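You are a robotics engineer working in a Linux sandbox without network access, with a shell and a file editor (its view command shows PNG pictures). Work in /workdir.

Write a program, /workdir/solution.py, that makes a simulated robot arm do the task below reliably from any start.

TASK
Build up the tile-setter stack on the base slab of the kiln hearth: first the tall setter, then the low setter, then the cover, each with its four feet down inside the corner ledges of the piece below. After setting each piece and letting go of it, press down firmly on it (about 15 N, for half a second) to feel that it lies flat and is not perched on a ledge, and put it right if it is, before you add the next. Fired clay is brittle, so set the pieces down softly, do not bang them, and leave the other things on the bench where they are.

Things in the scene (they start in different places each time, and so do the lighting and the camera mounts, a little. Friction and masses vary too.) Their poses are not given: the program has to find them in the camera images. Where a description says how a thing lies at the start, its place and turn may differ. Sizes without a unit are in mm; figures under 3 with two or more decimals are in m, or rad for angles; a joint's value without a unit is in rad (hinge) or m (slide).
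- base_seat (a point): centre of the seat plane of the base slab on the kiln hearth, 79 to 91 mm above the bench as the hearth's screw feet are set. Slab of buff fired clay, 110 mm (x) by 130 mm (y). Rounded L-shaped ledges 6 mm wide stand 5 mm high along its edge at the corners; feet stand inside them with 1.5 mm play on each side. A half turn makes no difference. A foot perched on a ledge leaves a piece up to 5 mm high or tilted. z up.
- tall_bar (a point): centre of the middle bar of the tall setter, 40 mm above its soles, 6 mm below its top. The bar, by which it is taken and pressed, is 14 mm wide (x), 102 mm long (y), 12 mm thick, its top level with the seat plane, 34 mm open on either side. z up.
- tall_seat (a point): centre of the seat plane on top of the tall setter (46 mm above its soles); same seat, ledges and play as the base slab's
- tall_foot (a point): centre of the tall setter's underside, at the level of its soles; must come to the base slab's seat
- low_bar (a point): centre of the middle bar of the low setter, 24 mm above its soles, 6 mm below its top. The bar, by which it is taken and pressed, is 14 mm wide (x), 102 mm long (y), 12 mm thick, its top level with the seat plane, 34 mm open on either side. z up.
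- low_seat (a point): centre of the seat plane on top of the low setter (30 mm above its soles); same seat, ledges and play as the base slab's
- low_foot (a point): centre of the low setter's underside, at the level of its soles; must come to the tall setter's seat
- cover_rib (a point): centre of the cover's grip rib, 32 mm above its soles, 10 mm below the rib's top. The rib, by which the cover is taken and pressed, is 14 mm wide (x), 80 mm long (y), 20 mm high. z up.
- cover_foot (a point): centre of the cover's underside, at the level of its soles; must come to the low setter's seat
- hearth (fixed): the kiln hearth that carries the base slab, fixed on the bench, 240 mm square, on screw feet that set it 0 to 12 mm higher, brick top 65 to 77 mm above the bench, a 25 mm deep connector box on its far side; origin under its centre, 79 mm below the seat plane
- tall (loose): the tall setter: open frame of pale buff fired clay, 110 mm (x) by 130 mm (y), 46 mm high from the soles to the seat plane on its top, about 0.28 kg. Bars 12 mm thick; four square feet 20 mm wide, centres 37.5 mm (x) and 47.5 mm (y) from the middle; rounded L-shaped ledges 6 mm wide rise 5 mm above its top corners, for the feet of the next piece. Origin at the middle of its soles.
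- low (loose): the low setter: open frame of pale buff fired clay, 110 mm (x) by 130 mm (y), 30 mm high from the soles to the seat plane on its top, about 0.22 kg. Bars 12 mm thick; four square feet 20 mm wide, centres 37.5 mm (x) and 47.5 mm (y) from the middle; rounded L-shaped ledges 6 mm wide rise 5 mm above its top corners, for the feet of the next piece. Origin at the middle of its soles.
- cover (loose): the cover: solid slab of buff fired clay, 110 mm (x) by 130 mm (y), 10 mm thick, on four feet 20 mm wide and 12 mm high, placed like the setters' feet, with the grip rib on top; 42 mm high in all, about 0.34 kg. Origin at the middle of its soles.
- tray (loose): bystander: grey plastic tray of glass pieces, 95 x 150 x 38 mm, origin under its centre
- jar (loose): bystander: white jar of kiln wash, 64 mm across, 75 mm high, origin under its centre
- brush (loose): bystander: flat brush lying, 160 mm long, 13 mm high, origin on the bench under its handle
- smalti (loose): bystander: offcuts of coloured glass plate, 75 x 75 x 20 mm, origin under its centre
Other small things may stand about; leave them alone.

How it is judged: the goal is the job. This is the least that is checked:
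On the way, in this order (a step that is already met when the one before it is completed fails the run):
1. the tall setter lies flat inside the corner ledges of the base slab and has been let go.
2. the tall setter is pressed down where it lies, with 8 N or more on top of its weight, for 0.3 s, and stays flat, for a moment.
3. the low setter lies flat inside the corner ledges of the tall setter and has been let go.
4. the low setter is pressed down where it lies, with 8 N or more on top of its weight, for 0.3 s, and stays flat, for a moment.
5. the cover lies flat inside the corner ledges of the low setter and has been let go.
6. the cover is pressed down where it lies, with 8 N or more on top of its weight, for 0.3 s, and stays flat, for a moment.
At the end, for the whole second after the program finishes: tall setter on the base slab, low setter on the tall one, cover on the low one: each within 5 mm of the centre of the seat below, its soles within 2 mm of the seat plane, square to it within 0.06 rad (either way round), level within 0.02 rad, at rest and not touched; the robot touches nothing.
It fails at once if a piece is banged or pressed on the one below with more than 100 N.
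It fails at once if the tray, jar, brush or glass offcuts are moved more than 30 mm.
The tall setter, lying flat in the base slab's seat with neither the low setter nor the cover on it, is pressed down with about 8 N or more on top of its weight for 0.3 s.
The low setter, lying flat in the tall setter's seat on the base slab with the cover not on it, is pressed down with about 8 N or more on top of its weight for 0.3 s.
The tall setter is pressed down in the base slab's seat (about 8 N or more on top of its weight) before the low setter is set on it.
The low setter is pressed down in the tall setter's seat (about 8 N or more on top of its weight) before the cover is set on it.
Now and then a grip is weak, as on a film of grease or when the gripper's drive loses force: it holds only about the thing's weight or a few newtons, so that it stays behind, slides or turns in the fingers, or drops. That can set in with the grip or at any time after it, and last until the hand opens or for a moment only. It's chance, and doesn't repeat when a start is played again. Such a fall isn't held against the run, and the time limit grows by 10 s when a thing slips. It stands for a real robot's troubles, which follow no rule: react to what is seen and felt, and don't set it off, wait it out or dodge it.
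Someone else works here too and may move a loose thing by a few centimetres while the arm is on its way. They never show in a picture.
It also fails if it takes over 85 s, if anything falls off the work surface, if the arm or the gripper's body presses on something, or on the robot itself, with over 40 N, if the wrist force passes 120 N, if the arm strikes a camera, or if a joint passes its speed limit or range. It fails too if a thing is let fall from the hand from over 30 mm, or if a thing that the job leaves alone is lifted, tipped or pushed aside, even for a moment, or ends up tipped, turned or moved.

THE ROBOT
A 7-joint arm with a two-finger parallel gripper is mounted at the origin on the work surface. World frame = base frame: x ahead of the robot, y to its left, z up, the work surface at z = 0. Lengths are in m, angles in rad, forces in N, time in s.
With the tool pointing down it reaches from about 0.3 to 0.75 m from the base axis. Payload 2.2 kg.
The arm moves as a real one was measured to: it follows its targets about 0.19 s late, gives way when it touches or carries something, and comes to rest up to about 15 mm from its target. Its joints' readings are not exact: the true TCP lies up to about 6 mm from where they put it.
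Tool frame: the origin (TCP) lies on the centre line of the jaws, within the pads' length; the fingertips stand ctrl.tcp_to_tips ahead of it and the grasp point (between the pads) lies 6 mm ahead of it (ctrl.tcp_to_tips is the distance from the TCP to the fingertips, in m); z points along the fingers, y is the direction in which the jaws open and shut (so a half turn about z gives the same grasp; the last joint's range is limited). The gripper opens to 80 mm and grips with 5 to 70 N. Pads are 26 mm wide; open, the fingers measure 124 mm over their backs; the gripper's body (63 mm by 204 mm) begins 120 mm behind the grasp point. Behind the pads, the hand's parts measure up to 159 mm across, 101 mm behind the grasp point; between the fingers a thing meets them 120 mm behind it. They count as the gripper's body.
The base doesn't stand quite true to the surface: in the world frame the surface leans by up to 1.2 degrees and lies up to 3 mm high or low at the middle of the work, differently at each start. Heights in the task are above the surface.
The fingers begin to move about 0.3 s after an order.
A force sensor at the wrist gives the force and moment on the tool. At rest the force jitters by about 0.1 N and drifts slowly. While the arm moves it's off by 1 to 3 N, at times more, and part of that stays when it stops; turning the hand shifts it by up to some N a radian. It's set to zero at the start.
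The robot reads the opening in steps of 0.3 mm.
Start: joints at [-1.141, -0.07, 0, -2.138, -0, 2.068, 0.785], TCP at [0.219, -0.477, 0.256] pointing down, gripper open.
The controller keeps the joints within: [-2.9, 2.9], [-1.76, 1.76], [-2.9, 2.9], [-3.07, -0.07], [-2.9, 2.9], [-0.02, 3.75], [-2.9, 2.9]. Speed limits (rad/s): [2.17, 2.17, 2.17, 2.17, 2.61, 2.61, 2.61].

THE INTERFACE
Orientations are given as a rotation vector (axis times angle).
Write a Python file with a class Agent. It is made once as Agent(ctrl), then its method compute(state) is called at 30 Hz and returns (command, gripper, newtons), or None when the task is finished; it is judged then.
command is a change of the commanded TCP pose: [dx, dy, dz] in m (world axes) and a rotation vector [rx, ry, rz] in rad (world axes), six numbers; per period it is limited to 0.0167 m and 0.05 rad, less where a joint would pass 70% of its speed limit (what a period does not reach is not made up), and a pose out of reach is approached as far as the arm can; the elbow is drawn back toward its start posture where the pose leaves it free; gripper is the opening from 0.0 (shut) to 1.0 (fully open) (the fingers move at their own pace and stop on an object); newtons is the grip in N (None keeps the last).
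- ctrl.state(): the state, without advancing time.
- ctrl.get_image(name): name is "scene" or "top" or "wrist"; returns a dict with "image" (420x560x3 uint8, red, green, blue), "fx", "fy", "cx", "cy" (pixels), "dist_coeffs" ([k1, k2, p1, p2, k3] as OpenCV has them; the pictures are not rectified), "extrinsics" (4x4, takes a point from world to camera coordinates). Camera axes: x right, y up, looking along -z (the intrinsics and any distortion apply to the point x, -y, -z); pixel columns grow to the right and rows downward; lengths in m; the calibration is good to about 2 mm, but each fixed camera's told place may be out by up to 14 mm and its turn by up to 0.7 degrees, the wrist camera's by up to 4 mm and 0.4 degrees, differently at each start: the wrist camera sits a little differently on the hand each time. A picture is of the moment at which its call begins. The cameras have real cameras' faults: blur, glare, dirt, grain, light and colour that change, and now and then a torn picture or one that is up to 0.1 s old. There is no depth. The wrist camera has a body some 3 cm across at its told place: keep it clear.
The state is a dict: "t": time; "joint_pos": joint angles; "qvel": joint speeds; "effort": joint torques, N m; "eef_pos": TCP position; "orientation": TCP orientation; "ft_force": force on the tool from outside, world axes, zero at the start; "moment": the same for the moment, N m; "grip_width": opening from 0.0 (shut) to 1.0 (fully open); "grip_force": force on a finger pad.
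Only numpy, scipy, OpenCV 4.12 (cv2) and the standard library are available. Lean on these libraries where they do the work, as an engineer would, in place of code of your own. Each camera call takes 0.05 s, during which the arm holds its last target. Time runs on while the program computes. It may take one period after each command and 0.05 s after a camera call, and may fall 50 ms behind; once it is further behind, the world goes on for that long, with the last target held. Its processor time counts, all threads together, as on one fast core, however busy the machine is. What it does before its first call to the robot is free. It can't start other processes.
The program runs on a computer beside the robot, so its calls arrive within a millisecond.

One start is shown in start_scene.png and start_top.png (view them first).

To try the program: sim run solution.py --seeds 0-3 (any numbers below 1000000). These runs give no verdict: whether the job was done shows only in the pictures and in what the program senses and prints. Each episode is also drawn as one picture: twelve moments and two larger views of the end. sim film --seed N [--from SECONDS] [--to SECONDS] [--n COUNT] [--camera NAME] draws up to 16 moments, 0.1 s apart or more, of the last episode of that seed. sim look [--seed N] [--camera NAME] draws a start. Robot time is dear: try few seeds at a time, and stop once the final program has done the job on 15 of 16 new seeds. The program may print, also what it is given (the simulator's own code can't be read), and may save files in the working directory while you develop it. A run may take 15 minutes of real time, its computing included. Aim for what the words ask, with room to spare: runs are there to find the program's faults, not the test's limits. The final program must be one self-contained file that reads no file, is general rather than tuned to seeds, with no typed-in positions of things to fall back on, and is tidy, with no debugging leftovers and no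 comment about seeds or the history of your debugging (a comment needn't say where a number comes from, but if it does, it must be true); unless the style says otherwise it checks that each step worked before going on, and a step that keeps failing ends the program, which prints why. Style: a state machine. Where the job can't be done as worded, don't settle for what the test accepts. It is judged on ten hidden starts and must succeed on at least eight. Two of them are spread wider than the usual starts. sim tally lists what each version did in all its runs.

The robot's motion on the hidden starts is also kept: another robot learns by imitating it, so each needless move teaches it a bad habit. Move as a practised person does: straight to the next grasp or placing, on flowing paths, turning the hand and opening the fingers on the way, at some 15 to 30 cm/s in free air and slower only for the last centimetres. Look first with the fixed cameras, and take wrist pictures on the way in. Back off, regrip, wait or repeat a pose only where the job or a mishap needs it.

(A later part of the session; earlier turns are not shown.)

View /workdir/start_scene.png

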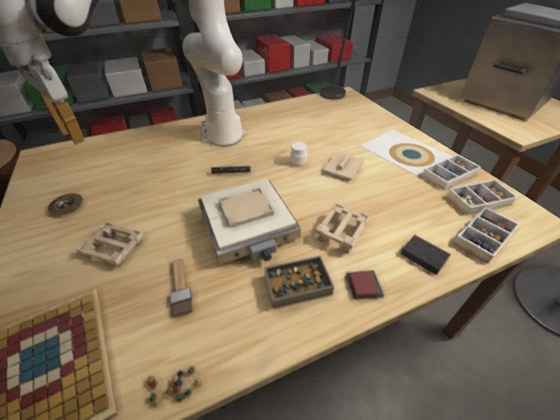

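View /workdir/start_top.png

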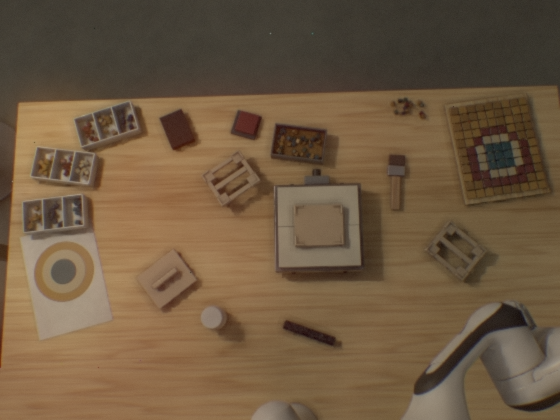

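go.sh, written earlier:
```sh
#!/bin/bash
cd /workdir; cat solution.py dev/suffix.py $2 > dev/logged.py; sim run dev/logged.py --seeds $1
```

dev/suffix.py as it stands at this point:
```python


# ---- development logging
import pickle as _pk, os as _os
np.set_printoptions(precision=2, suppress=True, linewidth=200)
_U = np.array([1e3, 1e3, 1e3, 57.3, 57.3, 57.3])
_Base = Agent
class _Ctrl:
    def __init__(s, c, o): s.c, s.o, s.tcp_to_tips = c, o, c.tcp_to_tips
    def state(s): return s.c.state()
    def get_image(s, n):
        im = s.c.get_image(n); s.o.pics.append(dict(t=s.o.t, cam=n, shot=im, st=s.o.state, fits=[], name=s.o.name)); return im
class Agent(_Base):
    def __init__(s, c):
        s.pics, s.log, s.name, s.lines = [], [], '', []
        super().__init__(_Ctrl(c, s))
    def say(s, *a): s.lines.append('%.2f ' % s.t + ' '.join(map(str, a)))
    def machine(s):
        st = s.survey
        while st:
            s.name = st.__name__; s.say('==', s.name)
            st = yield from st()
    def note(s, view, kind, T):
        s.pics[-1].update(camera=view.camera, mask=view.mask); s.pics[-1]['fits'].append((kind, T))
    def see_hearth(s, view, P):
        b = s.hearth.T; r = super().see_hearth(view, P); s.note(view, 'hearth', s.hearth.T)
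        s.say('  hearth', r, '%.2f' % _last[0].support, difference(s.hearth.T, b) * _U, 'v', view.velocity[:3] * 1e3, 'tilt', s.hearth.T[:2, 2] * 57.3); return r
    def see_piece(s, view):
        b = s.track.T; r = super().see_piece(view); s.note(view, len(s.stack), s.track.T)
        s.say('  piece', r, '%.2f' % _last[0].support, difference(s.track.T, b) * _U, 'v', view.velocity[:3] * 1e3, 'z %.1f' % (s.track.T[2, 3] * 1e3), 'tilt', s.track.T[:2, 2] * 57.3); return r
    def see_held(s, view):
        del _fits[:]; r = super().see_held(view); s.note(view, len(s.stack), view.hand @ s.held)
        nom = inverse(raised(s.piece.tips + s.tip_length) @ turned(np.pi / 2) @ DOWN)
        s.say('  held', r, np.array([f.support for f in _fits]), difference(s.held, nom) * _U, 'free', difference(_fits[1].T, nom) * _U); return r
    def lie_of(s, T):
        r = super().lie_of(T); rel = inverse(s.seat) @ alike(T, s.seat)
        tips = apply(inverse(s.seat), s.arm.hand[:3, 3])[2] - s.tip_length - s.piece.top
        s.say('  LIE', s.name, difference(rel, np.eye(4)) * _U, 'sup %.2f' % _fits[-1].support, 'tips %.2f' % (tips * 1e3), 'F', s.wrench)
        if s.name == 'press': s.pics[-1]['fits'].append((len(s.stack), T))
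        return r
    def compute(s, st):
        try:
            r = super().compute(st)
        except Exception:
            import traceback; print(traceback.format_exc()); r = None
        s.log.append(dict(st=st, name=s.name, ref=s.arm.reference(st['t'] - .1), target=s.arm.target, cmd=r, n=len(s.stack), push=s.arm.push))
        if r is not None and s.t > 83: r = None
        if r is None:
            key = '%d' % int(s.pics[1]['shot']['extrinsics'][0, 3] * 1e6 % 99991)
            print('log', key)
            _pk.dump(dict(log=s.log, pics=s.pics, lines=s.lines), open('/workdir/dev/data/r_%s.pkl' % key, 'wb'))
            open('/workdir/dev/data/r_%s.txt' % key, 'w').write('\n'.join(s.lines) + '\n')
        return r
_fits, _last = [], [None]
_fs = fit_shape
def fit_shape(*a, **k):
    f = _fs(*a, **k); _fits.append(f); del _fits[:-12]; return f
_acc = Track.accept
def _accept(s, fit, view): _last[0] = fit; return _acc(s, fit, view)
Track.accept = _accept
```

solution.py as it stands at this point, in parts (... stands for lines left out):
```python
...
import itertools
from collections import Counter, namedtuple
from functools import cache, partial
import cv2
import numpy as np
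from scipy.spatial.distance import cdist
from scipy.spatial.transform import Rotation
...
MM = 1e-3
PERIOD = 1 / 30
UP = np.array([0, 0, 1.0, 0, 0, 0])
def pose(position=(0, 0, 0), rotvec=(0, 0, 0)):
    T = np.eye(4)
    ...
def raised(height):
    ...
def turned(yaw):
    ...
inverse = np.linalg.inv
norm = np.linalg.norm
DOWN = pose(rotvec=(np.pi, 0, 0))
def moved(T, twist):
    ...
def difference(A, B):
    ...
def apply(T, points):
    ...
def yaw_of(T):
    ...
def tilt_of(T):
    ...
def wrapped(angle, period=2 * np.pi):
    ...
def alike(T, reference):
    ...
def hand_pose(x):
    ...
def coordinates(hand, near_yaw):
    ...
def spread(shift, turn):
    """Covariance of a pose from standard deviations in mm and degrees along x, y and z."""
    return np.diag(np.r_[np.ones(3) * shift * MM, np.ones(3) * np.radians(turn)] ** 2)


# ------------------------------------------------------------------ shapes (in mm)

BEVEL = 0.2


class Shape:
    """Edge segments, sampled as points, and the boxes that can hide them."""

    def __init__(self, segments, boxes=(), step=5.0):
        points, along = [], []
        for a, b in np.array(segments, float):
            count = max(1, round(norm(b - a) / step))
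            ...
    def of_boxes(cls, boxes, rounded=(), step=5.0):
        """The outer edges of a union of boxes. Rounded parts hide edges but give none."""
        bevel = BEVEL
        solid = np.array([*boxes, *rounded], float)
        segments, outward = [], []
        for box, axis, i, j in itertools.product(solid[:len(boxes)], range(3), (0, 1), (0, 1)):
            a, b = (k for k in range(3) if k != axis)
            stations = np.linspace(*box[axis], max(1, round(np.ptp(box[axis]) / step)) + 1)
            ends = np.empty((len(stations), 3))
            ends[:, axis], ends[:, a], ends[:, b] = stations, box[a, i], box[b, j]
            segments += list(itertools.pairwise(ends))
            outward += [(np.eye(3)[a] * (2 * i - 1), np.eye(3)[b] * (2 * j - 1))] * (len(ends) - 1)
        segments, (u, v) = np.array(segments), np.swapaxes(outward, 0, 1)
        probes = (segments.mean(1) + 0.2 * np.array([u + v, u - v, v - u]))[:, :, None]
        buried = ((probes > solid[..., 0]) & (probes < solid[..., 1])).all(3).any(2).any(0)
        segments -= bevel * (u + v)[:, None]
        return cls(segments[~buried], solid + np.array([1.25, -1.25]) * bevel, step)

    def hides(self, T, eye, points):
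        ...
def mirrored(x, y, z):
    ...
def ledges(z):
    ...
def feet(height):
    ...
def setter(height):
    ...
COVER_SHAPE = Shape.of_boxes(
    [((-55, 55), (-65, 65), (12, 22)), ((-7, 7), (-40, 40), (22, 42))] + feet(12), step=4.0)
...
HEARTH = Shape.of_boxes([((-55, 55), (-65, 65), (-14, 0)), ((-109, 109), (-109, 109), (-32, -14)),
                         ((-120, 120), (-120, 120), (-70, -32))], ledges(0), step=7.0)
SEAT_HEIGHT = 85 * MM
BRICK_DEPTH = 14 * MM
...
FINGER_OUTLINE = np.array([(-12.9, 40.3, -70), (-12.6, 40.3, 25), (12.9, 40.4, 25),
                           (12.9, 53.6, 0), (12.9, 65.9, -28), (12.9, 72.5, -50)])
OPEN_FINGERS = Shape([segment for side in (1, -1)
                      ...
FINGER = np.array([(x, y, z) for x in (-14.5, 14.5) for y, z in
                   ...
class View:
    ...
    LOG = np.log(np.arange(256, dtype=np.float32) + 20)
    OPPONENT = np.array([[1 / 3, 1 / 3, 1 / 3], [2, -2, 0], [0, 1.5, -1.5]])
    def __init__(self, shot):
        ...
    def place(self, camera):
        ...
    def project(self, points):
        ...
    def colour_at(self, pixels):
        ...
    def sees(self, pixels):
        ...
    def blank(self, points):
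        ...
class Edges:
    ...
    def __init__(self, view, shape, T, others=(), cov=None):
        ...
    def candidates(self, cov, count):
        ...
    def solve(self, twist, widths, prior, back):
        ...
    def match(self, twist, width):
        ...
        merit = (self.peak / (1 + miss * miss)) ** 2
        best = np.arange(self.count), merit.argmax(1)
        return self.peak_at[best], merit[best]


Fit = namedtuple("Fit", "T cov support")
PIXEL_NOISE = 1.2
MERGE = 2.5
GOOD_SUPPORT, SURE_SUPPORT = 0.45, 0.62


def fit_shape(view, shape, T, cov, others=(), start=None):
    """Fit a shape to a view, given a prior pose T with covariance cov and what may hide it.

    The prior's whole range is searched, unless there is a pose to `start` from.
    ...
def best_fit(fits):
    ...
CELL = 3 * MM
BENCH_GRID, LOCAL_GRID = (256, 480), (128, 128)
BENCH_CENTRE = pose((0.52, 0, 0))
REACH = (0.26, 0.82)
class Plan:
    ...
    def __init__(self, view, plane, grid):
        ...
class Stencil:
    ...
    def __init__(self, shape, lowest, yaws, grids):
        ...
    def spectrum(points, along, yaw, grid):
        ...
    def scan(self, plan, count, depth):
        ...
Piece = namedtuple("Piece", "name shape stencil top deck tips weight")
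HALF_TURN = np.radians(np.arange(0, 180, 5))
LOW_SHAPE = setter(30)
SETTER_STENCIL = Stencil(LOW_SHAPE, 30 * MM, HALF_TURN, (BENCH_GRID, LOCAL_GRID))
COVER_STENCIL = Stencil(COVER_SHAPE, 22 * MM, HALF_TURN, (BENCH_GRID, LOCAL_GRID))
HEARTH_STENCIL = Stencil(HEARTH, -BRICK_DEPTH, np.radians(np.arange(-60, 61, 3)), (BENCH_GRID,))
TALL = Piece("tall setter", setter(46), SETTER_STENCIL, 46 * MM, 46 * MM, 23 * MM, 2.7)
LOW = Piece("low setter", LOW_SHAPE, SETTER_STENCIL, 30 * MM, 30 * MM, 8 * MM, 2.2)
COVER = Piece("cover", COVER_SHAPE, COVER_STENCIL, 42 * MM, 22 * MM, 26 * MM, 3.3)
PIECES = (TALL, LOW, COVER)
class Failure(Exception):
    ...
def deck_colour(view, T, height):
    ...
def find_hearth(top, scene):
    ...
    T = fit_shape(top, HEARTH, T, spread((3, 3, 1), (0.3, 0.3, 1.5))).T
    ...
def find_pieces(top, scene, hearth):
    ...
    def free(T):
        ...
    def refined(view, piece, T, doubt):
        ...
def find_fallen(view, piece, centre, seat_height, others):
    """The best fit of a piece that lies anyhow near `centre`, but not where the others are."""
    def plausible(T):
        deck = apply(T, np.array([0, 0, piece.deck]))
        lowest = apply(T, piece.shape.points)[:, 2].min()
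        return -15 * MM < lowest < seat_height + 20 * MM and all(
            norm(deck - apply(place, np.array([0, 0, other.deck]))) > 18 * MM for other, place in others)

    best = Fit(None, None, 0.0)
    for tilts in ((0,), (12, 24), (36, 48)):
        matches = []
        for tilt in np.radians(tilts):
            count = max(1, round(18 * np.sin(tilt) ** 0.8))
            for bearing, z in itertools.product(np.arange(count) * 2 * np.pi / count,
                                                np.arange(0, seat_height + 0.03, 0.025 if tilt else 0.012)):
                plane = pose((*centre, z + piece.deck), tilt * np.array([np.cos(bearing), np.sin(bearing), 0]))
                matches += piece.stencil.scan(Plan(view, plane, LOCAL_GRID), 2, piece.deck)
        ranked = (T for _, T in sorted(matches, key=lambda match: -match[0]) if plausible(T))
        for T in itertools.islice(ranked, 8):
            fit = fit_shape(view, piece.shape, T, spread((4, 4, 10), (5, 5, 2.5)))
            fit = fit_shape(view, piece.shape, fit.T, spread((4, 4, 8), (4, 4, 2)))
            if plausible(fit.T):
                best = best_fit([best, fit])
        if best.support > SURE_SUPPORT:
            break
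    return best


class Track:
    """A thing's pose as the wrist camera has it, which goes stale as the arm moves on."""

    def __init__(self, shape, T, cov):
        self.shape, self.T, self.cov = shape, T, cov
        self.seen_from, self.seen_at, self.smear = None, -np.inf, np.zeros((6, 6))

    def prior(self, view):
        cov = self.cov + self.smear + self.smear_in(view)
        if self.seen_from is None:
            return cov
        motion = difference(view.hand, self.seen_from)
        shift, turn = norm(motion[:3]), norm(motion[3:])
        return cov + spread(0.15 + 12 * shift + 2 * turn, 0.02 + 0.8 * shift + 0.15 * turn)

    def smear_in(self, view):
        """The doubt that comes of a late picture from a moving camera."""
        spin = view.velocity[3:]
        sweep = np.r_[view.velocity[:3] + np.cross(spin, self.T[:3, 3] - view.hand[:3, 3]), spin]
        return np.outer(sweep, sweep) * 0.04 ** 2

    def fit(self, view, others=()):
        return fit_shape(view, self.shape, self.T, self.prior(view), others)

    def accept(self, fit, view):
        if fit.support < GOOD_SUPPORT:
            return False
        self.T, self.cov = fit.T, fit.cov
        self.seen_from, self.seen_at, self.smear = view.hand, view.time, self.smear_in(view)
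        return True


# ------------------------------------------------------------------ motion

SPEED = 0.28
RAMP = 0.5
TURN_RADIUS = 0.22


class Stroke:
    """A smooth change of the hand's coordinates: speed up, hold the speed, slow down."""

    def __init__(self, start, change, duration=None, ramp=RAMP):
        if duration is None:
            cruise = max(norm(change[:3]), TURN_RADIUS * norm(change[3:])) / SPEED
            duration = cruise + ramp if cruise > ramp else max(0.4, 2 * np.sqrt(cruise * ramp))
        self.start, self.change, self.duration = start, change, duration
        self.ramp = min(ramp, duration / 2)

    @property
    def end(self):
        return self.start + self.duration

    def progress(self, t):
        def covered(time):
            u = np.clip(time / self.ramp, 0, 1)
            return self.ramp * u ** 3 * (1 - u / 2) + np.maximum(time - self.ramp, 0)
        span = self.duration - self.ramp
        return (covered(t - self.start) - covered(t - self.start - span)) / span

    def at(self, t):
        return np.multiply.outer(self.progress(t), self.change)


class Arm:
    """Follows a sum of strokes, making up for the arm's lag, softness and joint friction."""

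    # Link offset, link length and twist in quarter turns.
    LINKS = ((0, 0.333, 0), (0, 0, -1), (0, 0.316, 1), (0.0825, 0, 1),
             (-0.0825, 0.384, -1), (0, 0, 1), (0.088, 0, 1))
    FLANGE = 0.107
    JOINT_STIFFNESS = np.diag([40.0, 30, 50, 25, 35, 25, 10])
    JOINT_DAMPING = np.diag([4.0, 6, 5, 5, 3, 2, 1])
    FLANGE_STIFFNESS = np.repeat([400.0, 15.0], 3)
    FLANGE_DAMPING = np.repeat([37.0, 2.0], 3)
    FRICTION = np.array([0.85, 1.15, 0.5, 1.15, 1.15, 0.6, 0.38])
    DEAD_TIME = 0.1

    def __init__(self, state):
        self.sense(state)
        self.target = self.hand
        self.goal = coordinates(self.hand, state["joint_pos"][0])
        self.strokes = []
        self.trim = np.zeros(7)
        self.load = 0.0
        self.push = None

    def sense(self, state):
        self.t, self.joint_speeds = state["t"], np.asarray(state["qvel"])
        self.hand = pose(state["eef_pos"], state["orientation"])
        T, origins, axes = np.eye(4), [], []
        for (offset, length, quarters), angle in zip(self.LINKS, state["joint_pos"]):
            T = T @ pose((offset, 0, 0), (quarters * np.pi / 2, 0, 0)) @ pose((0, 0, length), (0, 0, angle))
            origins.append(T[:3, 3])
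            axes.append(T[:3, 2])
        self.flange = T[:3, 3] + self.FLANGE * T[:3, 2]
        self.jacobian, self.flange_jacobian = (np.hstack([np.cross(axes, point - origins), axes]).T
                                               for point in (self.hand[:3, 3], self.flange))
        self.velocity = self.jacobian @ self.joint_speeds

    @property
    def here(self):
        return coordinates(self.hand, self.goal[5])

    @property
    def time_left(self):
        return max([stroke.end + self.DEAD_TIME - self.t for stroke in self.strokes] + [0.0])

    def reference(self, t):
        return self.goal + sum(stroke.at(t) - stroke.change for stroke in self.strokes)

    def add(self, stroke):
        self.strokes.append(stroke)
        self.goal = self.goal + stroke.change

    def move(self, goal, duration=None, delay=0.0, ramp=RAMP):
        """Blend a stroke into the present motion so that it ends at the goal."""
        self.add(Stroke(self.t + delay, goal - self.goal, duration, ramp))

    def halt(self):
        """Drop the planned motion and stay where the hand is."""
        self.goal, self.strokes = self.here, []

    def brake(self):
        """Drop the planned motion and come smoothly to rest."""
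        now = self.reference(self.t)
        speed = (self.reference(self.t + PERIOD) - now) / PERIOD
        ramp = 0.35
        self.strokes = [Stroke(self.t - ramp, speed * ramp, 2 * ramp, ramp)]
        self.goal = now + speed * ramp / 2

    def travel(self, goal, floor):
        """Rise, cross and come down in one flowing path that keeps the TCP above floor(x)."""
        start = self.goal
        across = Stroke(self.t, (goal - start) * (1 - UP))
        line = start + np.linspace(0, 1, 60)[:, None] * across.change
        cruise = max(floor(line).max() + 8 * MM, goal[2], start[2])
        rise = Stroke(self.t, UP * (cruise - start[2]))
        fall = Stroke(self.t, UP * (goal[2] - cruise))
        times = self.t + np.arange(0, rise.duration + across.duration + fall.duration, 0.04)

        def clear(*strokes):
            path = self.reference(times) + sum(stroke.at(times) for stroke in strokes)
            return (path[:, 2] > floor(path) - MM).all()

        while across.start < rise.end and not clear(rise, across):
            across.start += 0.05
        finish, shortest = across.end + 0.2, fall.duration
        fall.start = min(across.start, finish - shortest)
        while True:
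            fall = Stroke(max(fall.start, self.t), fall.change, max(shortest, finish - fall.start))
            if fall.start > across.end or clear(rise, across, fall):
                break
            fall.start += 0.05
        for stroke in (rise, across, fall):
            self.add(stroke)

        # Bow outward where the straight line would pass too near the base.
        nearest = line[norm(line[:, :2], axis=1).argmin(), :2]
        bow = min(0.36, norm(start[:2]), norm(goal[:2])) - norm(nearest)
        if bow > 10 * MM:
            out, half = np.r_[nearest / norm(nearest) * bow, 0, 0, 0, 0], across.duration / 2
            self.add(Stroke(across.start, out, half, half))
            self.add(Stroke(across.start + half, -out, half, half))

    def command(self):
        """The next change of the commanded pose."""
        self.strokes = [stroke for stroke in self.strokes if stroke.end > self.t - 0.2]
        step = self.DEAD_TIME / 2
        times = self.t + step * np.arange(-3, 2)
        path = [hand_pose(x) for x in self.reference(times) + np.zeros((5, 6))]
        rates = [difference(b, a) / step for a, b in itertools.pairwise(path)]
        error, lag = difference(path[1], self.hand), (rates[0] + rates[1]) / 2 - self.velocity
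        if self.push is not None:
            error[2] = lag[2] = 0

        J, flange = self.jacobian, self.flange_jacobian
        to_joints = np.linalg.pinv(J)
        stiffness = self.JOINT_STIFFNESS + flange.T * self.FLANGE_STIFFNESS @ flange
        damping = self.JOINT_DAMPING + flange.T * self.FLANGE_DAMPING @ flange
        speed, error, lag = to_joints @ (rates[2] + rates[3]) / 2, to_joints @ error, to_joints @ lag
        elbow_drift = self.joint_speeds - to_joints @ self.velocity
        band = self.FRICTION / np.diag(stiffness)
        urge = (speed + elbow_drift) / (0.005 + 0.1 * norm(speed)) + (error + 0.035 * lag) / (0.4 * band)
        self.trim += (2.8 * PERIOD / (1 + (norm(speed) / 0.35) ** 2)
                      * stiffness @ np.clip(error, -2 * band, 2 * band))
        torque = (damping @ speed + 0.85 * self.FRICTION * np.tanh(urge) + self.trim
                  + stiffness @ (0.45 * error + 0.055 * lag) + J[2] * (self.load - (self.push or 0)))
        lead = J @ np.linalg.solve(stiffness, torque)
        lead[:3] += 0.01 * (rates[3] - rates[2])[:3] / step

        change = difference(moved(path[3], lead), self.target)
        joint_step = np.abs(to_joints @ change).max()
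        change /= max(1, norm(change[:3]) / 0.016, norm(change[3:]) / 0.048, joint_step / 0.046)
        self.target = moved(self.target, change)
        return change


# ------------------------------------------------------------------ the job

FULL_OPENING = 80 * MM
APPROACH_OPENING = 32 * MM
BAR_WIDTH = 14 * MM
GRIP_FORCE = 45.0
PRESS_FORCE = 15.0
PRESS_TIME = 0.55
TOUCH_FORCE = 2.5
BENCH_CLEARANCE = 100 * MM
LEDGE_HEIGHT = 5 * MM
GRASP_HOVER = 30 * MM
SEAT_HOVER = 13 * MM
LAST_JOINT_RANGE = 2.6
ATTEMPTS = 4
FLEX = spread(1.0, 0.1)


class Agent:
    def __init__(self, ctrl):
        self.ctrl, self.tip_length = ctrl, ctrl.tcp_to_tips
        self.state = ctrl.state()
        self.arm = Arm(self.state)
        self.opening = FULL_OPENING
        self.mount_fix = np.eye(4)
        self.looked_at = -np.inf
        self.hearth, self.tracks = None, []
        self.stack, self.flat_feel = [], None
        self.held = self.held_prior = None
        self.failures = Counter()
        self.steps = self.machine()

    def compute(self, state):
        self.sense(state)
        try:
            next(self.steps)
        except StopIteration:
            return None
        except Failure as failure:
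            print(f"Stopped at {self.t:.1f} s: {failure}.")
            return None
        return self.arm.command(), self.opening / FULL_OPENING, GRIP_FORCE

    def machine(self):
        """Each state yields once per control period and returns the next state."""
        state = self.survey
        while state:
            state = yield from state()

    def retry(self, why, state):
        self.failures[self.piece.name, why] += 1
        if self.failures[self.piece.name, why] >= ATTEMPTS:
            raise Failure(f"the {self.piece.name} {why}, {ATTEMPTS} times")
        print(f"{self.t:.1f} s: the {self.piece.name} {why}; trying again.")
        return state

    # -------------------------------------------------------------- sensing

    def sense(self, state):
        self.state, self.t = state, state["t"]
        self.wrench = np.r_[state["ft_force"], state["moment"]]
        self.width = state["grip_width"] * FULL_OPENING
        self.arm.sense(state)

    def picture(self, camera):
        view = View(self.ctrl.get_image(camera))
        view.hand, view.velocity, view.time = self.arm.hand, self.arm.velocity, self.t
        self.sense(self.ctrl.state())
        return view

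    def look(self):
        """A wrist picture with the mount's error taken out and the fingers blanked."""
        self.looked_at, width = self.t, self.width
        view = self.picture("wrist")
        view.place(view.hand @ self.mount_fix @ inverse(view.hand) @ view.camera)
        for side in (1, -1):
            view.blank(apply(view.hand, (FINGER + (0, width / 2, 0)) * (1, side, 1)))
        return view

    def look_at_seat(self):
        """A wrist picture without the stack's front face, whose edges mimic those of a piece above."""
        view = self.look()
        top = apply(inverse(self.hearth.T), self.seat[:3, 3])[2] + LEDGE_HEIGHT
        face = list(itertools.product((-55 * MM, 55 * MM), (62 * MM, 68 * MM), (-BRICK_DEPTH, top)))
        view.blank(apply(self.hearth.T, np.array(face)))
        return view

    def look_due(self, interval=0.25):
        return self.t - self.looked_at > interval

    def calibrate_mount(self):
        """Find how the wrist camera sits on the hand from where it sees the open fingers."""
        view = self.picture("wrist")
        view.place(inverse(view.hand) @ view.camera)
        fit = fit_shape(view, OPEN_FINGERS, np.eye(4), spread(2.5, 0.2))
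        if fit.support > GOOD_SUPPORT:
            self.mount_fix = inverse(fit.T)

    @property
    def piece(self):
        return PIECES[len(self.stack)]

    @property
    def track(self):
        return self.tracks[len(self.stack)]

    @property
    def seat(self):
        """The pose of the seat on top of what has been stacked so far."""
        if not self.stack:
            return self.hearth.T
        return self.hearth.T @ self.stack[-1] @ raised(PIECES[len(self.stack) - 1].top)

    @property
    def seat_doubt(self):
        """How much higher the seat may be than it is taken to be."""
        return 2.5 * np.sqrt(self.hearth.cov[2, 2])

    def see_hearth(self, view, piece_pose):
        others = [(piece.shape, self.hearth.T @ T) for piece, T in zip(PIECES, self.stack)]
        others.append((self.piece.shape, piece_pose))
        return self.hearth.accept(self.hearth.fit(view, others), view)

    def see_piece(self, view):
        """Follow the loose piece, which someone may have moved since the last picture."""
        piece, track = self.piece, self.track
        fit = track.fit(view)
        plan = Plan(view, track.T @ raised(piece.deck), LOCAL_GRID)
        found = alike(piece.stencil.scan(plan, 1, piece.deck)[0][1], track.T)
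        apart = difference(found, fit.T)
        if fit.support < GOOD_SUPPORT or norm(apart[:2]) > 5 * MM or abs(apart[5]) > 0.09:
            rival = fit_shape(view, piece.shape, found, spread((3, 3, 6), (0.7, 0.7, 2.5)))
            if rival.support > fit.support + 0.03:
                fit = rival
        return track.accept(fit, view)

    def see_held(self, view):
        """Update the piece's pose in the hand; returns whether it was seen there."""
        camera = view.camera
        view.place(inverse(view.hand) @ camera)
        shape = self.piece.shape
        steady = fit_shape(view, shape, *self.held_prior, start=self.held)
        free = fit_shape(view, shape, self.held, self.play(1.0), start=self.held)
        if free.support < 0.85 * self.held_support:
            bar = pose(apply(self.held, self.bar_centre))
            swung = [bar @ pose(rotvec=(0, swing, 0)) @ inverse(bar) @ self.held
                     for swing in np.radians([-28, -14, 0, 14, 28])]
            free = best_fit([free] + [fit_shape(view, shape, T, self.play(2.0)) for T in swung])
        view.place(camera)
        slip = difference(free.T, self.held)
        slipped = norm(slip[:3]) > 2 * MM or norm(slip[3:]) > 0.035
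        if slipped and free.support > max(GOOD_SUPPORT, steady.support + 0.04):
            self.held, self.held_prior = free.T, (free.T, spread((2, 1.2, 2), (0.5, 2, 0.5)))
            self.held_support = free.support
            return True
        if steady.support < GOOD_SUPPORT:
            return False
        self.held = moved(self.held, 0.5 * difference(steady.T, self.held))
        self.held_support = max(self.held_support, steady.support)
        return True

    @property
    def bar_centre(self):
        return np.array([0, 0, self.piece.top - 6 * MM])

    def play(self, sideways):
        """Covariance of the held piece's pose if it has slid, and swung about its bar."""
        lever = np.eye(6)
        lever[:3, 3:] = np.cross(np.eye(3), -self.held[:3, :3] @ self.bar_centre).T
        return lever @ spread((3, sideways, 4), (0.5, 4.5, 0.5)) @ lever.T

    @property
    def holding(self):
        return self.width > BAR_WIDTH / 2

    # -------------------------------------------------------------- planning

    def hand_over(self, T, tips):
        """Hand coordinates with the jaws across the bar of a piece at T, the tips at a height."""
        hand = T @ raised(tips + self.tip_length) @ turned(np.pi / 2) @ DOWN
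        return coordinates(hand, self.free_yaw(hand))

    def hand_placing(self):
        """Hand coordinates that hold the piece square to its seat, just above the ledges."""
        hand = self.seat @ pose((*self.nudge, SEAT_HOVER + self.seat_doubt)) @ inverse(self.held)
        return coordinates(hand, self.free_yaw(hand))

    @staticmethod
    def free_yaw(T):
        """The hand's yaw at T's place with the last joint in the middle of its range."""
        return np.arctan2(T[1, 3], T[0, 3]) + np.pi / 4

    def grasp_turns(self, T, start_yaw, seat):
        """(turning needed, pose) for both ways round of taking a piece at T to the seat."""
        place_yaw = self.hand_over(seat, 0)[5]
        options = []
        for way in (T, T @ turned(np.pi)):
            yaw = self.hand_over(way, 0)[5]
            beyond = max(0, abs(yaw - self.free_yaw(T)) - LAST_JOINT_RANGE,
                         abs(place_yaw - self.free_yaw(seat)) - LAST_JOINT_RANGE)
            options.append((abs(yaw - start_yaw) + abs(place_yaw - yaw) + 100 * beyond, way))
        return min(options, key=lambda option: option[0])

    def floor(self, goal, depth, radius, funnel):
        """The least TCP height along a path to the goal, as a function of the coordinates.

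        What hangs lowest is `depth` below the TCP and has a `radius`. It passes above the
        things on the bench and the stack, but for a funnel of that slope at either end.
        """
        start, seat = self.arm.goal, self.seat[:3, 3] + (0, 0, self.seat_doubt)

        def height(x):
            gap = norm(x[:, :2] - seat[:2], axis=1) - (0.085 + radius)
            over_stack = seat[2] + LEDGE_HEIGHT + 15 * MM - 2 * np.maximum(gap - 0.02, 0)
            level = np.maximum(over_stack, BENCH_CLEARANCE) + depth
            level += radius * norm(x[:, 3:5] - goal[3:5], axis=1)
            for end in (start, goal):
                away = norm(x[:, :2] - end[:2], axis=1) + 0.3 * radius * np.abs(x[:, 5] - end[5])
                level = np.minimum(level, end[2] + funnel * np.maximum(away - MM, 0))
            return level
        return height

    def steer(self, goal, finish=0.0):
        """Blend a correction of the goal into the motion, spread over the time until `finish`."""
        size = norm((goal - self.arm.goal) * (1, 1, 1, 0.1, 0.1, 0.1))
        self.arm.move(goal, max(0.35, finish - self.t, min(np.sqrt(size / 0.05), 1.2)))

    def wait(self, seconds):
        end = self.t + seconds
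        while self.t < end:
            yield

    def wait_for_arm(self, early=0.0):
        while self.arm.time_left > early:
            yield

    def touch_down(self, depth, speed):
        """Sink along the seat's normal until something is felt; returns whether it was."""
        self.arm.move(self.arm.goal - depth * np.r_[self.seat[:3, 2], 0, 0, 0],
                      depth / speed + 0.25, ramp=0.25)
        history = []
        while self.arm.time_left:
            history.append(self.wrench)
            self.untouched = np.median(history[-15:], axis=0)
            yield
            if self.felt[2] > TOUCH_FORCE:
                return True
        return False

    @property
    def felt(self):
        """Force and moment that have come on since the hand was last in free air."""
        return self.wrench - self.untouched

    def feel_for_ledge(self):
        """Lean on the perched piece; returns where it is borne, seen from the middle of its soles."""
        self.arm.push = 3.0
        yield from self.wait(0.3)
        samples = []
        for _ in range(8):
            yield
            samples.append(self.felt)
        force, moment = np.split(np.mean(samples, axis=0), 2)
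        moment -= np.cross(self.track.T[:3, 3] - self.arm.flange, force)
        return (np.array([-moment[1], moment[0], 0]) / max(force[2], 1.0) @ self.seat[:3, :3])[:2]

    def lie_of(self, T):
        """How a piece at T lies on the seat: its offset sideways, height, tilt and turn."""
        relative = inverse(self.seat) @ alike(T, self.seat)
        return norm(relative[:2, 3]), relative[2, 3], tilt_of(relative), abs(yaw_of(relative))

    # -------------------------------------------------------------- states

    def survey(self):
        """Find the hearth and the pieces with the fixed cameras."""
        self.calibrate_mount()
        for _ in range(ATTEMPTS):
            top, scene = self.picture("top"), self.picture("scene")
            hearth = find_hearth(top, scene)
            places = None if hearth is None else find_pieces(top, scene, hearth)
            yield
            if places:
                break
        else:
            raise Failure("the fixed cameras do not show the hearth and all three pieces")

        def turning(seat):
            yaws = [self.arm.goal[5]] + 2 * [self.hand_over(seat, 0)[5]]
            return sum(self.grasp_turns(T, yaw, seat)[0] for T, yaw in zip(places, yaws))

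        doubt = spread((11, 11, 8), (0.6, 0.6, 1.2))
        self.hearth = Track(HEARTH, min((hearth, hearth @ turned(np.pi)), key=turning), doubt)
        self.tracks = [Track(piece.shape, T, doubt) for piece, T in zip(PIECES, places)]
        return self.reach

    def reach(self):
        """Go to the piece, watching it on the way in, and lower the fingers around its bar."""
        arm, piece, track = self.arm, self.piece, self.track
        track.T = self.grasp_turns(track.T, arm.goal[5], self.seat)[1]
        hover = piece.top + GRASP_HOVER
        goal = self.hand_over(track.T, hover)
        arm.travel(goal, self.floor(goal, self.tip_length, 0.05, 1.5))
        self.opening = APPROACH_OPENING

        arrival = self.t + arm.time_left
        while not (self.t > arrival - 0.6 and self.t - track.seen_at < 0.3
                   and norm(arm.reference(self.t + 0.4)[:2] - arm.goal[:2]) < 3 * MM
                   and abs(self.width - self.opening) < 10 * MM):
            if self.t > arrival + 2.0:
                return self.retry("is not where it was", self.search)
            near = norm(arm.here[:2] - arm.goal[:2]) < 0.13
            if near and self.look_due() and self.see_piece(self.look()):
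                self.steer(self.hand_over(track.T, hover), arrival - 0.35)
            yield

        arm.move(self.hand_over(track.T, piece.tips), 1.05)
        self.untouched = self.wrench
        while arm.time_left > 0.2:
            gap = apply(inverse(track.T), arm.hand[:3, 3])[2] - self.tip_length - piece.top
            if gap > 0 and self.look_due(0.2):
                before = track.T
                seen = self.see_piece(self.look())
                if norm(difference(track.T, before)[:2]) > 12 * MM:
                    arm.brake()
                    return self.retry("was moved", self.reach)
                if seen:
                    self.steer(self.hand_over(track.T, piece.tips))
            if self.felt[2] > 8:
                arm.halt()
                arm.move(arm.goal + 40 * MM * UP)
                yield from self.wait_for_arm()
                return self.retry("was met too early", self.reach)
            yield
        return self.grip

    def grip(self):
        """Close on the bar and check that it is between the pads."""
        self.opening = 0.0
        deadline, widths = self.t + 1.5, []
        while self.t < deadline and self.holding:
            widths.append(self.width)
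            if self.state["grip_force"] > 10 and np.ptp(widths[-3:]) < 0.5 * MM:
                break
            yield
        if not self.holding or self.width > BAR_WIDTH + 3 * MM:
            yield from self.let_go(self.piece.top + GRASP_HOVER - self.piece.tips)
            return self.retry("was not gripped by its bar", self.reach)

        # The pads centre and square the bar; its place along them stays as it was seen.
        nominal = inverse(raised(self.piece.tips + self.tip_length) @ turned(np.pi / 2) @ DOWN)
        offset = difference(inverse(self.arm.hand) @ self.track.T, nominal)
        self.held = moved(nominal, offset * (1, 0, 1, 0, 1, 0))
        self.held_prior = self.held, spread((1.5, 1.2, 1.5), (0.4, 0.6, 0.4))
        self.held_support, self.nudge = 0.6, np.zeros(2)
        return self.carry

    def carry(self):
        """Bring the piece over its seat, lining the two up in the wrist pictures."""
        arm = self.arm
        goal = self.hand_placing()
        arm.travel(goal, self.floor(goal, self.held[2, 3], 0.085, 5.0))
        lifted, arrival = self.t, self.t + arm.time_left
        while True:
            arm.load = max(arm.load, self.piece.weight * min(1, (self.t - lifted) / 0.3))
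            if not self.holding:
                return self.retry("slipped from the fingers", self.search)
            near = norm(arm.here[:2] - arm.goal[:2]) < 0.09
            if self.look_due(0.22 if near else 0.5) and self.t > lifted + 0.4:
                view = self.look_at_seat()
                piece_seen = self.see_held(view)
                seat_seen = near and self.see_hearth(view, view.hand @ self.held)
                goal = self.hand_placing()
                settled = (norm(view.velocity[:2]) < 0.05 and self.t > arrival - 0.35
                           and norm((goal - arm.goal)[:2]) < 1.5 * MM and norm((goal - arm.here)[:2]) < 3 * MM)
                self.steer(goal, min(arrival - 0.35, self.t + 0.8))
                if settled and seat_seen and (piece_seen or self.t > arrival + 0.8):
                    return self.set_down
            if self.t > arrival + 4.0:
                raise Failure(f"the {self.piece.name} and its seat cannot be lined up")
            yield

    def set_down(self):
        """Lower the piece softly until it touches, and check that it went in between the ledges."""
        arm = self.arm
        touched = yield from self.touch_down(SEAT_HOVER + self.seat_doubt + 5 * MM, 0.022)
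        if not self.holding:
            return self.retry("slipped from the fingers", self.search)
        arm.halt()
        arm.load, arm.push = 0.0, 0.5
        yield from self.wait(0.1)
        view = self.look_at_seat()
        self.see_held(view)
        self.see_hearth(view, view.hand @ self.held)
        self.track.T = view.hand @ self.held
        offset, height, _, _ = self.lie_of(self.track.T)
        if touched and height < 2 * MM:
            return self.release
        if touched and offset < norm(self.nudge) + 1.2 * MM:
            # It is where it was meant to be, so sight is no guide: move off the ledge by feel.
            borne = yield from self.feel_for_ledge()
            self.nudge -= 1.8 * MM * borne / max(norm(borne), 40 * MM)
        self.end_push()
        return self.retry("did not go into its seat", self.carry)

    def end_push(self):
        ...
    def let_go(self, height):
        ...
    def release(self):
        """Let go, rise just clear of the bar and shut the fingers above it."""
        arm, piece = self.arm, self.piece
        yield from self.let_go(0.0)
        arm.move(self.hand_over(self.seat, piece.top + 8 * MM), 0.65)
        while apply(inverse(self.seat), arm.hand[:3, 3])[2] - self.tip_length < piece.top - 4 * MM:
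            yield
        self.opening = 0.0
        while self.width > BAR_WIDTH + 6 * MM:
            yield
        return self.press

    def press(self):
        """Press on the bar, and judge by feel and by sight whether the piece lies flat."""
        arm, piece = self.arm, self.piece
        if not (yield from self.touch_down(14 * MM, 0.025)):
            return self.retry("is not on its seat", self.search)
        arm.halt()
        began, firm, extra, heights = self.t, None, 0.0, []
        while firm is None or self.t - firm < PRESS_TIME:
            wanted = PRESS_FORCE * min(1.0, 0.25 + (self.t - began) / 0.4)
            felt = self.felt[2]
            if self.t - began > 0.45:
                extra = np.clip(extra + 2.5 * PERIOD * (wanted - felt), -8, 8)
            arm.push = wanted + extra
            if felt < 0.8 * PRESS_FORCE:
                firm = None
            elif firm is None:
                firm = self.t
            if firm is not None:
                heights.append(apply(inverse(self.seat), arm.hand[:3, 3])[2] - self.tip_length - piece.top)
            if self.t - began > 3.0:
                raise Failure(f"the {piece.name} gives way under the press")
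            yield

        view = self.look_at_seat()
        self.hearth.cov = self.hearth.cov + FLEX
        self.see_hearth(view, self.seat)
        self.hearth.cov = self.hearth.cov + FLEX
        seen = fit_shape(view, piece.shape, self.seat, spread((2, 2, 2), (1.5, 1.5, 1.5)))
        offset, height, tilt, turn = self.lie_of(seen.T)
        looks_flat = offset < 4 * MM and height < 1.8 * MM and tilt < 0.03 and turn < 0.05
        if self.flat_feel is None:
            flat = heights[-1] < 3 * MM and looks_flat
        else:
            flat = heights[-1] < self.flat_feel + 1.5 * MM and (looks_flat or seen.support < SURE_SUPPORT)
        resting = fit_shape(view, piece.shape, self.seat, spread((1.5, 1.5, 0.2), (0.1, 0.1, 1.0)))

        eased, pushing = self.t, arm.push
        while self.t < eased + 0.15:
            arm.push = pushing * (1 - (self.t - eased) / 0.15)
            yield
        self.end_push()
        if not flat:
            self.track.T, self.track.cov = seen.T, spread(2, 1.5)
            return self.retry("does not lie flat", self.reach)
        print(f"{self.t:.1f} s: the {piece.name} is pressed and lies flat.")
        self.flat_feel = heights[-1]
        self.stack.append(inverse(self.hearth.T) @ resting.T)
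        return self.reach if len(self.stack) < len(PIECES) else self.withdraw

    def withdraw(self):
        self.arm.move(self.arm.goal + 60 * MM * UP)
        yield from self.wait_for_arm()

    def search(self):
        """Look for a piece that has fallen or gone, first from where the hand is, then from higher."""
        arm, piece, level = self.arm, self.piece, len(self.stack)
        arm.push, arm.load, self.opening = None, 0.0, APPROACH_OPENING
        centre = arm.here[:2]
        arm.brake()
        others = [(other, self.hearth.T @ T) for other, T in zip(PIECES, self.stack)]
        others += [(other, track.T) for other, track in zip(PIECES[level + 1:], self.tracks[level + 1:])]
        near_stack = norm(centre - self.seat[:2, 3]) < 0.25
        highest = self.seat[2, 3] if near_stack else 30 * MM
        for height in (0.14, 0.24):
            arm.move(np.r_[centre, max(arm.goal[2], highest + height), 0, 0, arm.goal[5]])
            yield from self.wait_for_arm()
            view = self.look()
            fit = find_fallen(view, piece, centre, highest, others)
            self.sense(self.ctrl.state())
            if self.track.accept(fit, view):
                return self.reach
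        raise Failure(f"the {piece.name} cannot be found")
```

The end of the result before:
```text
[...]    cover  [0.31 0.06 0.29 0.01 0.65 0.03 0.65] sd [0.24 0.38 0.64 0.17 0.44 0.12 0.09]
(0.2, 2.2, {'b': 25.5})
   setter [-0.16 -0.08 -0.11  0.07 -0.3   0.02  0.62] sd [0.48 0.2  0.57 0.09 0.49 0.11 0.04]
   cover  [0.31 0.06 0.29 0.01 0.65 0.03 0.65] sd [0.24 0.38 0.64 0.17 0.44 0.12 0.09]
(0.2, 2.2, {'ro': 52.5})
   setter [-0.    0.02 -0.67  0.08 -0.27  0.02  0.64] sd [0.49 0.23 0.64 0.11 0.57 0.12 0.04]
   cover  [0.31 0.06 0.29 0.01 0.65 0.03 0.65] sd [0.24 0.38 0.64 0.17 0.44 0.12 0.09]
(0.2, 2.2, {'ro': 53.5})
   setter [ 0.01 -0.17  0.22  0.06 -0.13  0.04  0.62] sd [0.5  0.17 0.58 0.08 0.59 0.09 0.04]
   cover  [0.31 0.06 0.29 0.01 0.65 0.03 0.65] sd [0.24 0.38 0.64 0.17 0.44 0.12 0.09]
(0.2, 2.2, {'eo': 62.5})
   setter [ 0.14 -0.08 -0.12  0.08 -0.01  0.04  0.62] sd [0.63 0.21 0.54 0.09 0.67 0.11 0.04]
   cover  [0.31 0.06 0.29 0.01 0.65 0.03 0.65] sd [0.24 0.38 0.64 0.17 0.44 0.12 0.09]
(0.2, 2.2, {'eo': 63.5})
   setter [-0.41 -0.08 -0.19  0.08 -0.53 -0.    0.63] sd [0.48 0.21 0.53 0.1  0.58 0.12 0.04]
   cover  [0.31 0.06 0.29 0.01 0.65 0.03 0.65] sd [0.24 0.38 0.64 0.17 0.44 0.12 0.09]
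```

```bash
cd /workdir; python3 - <<'E'
exec(open('/workdir/dev/ed.py').read())
rep("        bevel = BEVEL\n","        bevel = 0.25\n");rep("BEVEL = 0.2\n\n\nclass Shape:","class Shape:")
rep("MERGE = 2.5\n","");rep("< MERGE)","< 1.5)")
rep("FLEX = spread(1.0, 0.1)\n","FLEX = spread(1.0, 0.1)\nSURVEY_DOUBT = spread((11, 11, 8), (0.6, 0.6, 1.2))\n")
rep("TOUCH_FORCE = 2.5\n","TOUCH_FORCE = 2.5\nBUMP_FORCE = 10.0\n")
rep("        doubt = spread((11, 11, 8), (0.6, 0.6, 1.2))\n","")
rep("key=turning), doubt)","key=turning), SURVEY_DOUBT)");rep("Track(piece.shape, T, doubt)","Track(piece.shape, T, SURVEY_DOUBT)")
between("    def see_hearth(","    @property\n    def bar_centre",'''    @property
    def other_pieces(self):
        """(piece, pose) of the stacked pieces and of those still waiting on the bench."""
        waiting = len(self.stack) + 1
        return ([(piece, self.hearth.T @ T) for piece, T in zip(PIECES, self.stack)]
                + [(piece, track.T) for piece, track in zip(PIECES[waiting:], self.tracks[waiting:])])

    def see_hearth(self, view, piece_pose):
        """Follow the hearth past the pieces that hide parts of it; returns whether it was seen."""
        hearth = self.hearth
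        others = [(piece.shape, T) for piece, T in self.other_pieces[:len(self.stack)]]
        others.append((self.piece.shape, piece_pose))
        fit = hearth.fit(view, others)
        if hearth.seen_from is None and norm(view.hand[:2, 3] - hearth.T[:2, 3]) > 45 * MM:
            # A first glimpse from the side shows too few edges to give the height.
            if fit.support > GOOD_SUPPORT:
                hearth.T = pose((*(fit.T - hearth.T)[:2, 3], 0)) @ hearth.T
            return False
        if hearth.seen_from is not None and fit.support < SURE_SUPPORT:
            rival = fit_shape(view, HEARTH, hearth.T, SURVEY_DOUBT, others)
            if rival.support > fit.support + 0.1:
                fit = rival
        return hearth.accept(fit, view)

    def see_piece(self, view):
        """Follow the loose piece, which someone may have moved; returns whether it was seen."""
        piece, track = self.piece, self.track
        fit = track.fit(view)
        plan = Plan(view, track.T @ raised(piece.deck), LOCAL_GRID)
        found = alike(piece.stencil.scan(plan, 1, piece.deck)[0][1], track.T)
        apart = difference(found, fit.T)
        news = fit.support < GOOD_SUPPORT or norm(apart[:2]) > 5 * MM or abs(apart[5]) > 0.09
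        if news and all(norm(found[:2, 3] - T[:2, 3]) > 0.07 for _, T in self.other_pieces):
            rival = fit_shape(view, piece.shape, found, spread((3, 3, 6), (0.7, 0.7, 2.5)))
            if rival.support > fit.support + 0.03:
                fit = rival
        return track.accept(fit, view)

    def see_held(self, view):
        """Follow the piece's pose in the hand; returns whether it was seen there.

        The pose it had when gripped is kept, a little refined, unless it has clearly slid or swung.
        """
        camera, shape = view.camera, self.piece.shape
        view.place(inverse(view.hand) @ camera)
        steady = fit_shape(view, shape, *self.held_prior, start=self.held)
        slid = steady
        if self.grip_failed or steady.support < 0.85 * self.held_support:
            bar = pose(apply(self.held, self.bar_centre))
            swung = [bar @ pose(rotvec=(0, swing, 0)) @ inverse(bar) @ self.held
                     for swing in np.radians([-28, -14, 0, 14, 28])]
            slid = best_fit([fit_shape(view, shape, T, self.play()) for T in swung])
        view.place(camera)
        if slid.support > max(GOOD_SUPPORT, steady.support + (0.03 if self.grip_failed else 0.12)):
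            self.held, self.held_support = slid.T, slid.support
            self.held_prior = slid.T, spread((2, 1.2, 2), (0.5, 2, 0.5))
            return True
        if steady.support < GOOD_SUPPORT:
            return False
        self.held = moved(self.held, 0.5 * difference(steady.T, self.held))
        self.held_support = max(self.held_support, steady.support)
        return True

''')
rep("def play(self, sideways):","def play(self):");rep("spread((3, sideways, 4)","spread((3, 1.5, 4.5)")
rep('''        return self.width > BAR_WIDTH / 2
''','''        return self.width > BAR_WIDTH / 2

    @property
    def grip_weak(self):
        return self.state["grip_force"] < 0.7 * GRIP_FORCE

    @property
    def bumped(self):
        return norm(self.wrench[:3] + (0, 0, self.arm.load)) > BUMP_FORCE
''')
rep("        self.held_support, self.nudge = 0.6, np.zeros(2)\n","        self.held_support, self.nudge, self.grip_failed = 0.6, np.zeros(2), False\n")
rep('self.state["grip_force"] > 10 and','not self.grip_weak and')
rep('''    def touch_down(''','''    def back_off(self):
        """Stop and lift clear of whatever has been met."""
        self.arm.halt()
        self.arm.move(self.arm.goal + 35 * MM * UP)
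        yield from self.wait_for_arm()

    def touch_down(''')
rep('''            if self.felt[2] > 8:
                arm.halt()
                arm.move(arm.goal + 40 * MM * UP)
                yield from self.wait_for_arm()
''','''            if self.bumped:
                yield from self.back_off()
''')
rep("        self.untouched = self.wrench\n","")
rep('''        arrival = self.t + arm.time_left
        while not (''','''        began, arrival = self.t, self.t + arm.time_left
        while not (''')
rep('''                return self.retry("is not where it was", self.search)
''','''                return self.retry("is not where it was", self.search)
            if self.bumped and self.t > began + 0.5:
                yield from self.back_off()
                return self.retry("has something in its way", self.reach)
''')
rep('''            if not self.holding:
                return self.retry("slipped from the fingers", self.search)
            near =''','''            self.grip_failed |= self.grip_weak
            if self.grip_failed and norm(arm.here[:2] - self.track.T[:2, 3]) < 50 * MM < norm(
                    self.track.T[:2, 3] - goal[:2]):
                return self.retry("is slipping", self.put_back)
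            if not self.holding:
                return self.retry("slipped from the fingers", self.search)
            if self.bumped and self.t > lifted + 0.4:
                yield from self.back_off()
                self.hearth.cov = SURVEY_DOUBT
                return self.retry("met something on the way", self.carry)
            near =''')
rep('''    def set_down(self):''','''    def put_back(self):
        """Set a slipping piece down where it was taken, if it is still held, to grip it afresh."""
        arm, piece = self.arm, self.piece
        arm.brake()
        while self.holding and arm.time_left > 0.1:
            yield
        if self.holding:
            self.see_held(self.look())
            hand = self.track.T @ raised(3 * MM) @ inverse(self.held)
            arm.move(coordinates(hand, arm.goal[5]))
            while self.holding and arm.time_left > 0.15 and not self.bumped:
                yield
        if self.holding:
            yield from self.touch_down(8 * MM, 0.03)
            arm.halt()
        else:
            arm.brake()
        yield from self.let_go(0.0)
        self.track.cov = spread((5, 5, 2), (0.7, 0.7, 2))
        return self.reach

    def set_down(self):''')
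rep("        while self.arm.time_left:\n            history.append","        while self.arm.time_left:\n            history.append")
rep('''        if not self.holding:
            return self.retry("slipped from the fingers", self.search)
        arm.halt()
''','''        if not self.holding:
            return self.retry("slipped from the fingers", self.search)
        self.grip_failed |= self.grip_weak or not touched
        arm.halt()
''')
rep("        if touched and height < 2 * MM:","        if height < 2 * MM and (touched or height > -2 * MM):")
between("        arm.move(self.hand_over(self.seat, piece.top + 8 * MM), 0.65)","    def withdraw",'''        above = self.hand_over(self.seat, piece.top + 8 * MM)
        arm.move(above, max(0.65, Stroke(0, above - arm.goal).duration))
        while self.tips_over_bar < -4 * MM and arm.time_left:
            yield
        self.opening = 0.0
        while self.width > BAR_WIDTH + 6 * MM or arm.time_left > 0.1:
            yield
        return self.press

    def press(self):
        """Press on the bar, and judge by feel and by sight whether the piece lies flat."""
        arm, piece = self.arm, self.piece
        if not (yield from self.touch_down(16 * MM, 0.025)):
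            return self.retry("is not on its seat", self.search)
        arm.halt()
        began, firm, extra, first_touch = self.t, self.t, 0.0, self.tips_over_bar
        while self.t < firm + PRESS_TIME:
            wanted = PRESS_FORCE * min(1.0, 0.25 + (self.t - began) / 0.35)
            if self.t > began + 0.4:
                extra = np.clip(extra + 3.0 * PERIOD * (wanted - self.felt[2]), -8, 8)
            arm.push = wanted * PUSH_PER_NEWTON + extra
            if self.felt[2] < 0.85 * PRESS_FORCE:
                firm = self.t
            if self.t > began + 3.0 or self.tips_over_bar < -10 * MM:
                arm.push = None
                yield from self.back_off()
                return self.retry("gives way under the press", self.search)
            yield
        felt_height = min(first_touch, self.tips_over_bar + FINGER_GIVE)

        view = self.look_at_seat()
        self.hearth.cov = self.hearth.cov + FLEX
        self.see_hearth(view, self.seat)
        self.hearth.cov = self.hearth.cov + FLEX
        seen = fit_shape(view, piece.shape, self.seat, spread(2, 1.5))
        resting = fit_shape(view, piece.shape, self.seat, spread((1.5, 1.5, 0.2), (0.1, 0.1, 1.0)))
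        looks_flat = self.lies_flat(seen.T) or seen.support < resting.support + 0.05
        # The first press shows what flat feels like; until then the feel is the coarser test.
        feels_flat = felt_height < (3 * MM if self.flat_feel is None else self.flat_feel + 1.5 * MM)

        eased, pushing = self.t, arm.push
        while self.t < eased + 0.15:
            arm.push = pushing * (1 - (self.t - eased) / 0.15)
            yield
        self.end_push()
        if not (looks_flat and feels_flat):
            self.track.T, self.track.cov = seen.T, spread(2, 1.5)
            return self.retry("does not lie flat", self.reach)
        print(f"{self.t:.1f} s: the {piece.name} is pressed and lies flat.")
        self.flat_feel = felt_height
        self.stack.append(inverse(self.hearth.T) @ resting.T)
        return self.reach if len(self.stack) < len(PIECES) else self.withdraw

''')
rep("PRESS_TIME = 0.55\n","PRESS_TIME = 0.5\nPUSH_PER_NEWTON = 1.12\nFINGER_GIVE = 2 * MM\n")
rep('''    # -------------------------------------------------------------- states''','''    def lies_flat(self, T):
        offset, height, tilt, turn = self.lie_of(T)
        return offset < 3.5 * MM and height < 1.6 * MM and tilt < 0.025 and turn < 0.05

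    @property
    def tips_over_bar(self):
        """Height of the fingertips above where the bar of the seated piece should be."""
        return apply(inverse(self.seat), self.arm.hand[:3, 3])[2] - self.tip_length - self.piece.top

    # -------------------------------------------------------------- states''')
between("        arm, piece, level = self.arm",None,'''        arm, piece = self.arm, self.piece
        arm.push, arm.load, self.opening = None, 0.0, APPROACH_OPENING
        centre = arm.here[:2]
        arm.brake()
        from_seat = norm(centre - self.seat[:2, 3])
        highest = self.seat[2, 3] if from_seat < 0.25 else 30 * MM
        for height in (0.14, 0.24):
            arm.move(np.r_[centre, max(arm.goal[2], highest + height), 0, 0, arm.goal[5]])
            yield from self.wait_for_arm()
            view = self.look()
            fit = find_fallen(view, piece, centre, highest, self.other_pieces)
            self.sense(self.ctrl.state())
            if self.track.accept(fit, view):
                seated = from_seat < 0.05 and self.see_hearth(view, fit.T) and self.lies_flat(fit.T)
                return self.release if seated else self.reach
        raise Failure(f"the {piece.name} cannot be found")
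''')
save()
s=open('/workdir/dev/suffix.py').read()
s=s.replace("difference(_fits[1].T, nom) * _U); return r","difference(best_fit(_fits).T, nom) * _U, 'g %.0f' % s.state['grip_force']); return r")
s=s.replace("        if s.name == 'press': s.pics","        if s.name == 'press': s.say('   sup seen/resting %.2f %.2f' % (_fits[-2].support, _fits[-1].support), 'rest', difference(inverse(s.seat) @ _fits[-1].T, np.eye(4)) * _U)\n        if s.name == 'press': s.pics")
s=s.replace("    def compute(s, st):","    def touch_down(s, *a):\n        r = yield from super().touch_down(*a)\n        s.say('  TOUCH', s.name, r, 'tips %.2f' % (s.tips_over_bar * 1e3), s.felt); return r\n    def compute(s, st):")
open('/workdir/dev/suffix.py','w').write(s)
E
dev/go.sh 2,4,6,7 || dev/go.sh 6-9
```

```text
seed 2: ran (32.05 s, 0.5 s of it while the program computed)
  peaks (forces smoothed over 0.04 s; joint_speed as a share of its limit): {'wrist_N': 15.57, 'joint_speed': 0.57}; upsets: ['tall was moved 19 mm at 3.7 s']
  printed:
    12.3 s: the tall setter is pressed and lies flat.
    21.2 s: the low setter is pressed and lies flat.
    30.0 s: the cover is pressed and lies flat.
    log 37168
seed 4: stopped at 51.97 s: the program stopped with an error, or used up its computing time (51.97 s, 0.42 s of it while the program computed)
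  peaks (forces smoothed over 0.04 s; joint_speed as a share of its limit): {'wrist_N': 16.77, 'joint_speed': 0.41}
  printed:
    Traceback (most recent call last):
      File "/workdir/dev/logged.py", line 1338, in compute
        _pk.dump(dict(log=s.log, pics=s.pics, lines=s.lines), open('/workdir/dev/data/r_%s.pkl' % key, 'wb'))
        ~~~~~~~~^^^^^^^^^^^^^^^^^^^^^^^^^^^^^^^^^^^^^^^^^^^^^^^^^^^^^^^^^^^^^^^^^^^^^^^^^^^^^^^^^^^^^^^^^^^^^
    OSError: [Errno 27] File too large
    10.1 s: the tall setter is pressed and lies flat.
    13.1 s: the low setter is slipping; trying again.
    22.7 s: the low setter is pressed and lies flat.
    32.1 s: the cover does not lie flat; trying again.
    38.8 s: the cover does not lie flat; trying again.
    45.4 s: the cover does not lie flat; trying again.
    Stopped at 52.0 s: the cover does not lie flat, 4 times.
    log 67677
seed 6: ran (33.91 s, 0.68 s of it while the program computed)
  peaks (forces smoothed over 0.04 s; joint_speed as a share of its limit): {'wrist_N': 15.95, 'joint_speed': 0.38}
  printed:
    12.9 s: the tall setter is pressed and lies flat.
    22.3 s: the low setter is pressed and lies flat.
    31.8 s: the cover is pressed and lies flat.
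    log 70744
seed 7: ran (35.93 s, 0.38 s of it while the program computed)
  peaks (forces smoothed over 0.04 s; joint_speed as a share of its limit): {'wrist_N': 15.41, 'joint_speed': 0.42}
  printed:
    12.2 s: the tall setter is pressed and lies flat.
    21.8 s: the low setter is pressed and lies flat.
    24.9 s: the cover is slipping; trying again.
    33.9 s: the cover is pressed and lies flat.
    log 54379
seed 2 drawn, picture: /workdir/pics/film_31_2.png
seed 4 drawn, picture: /workdir/pics/film_31_4.png
seed 6 drawn, picture: /workdir/pics/film_31_6.png
seed 7 drawn, picture: /workdir/pics/film_31_7.png
4 run
```

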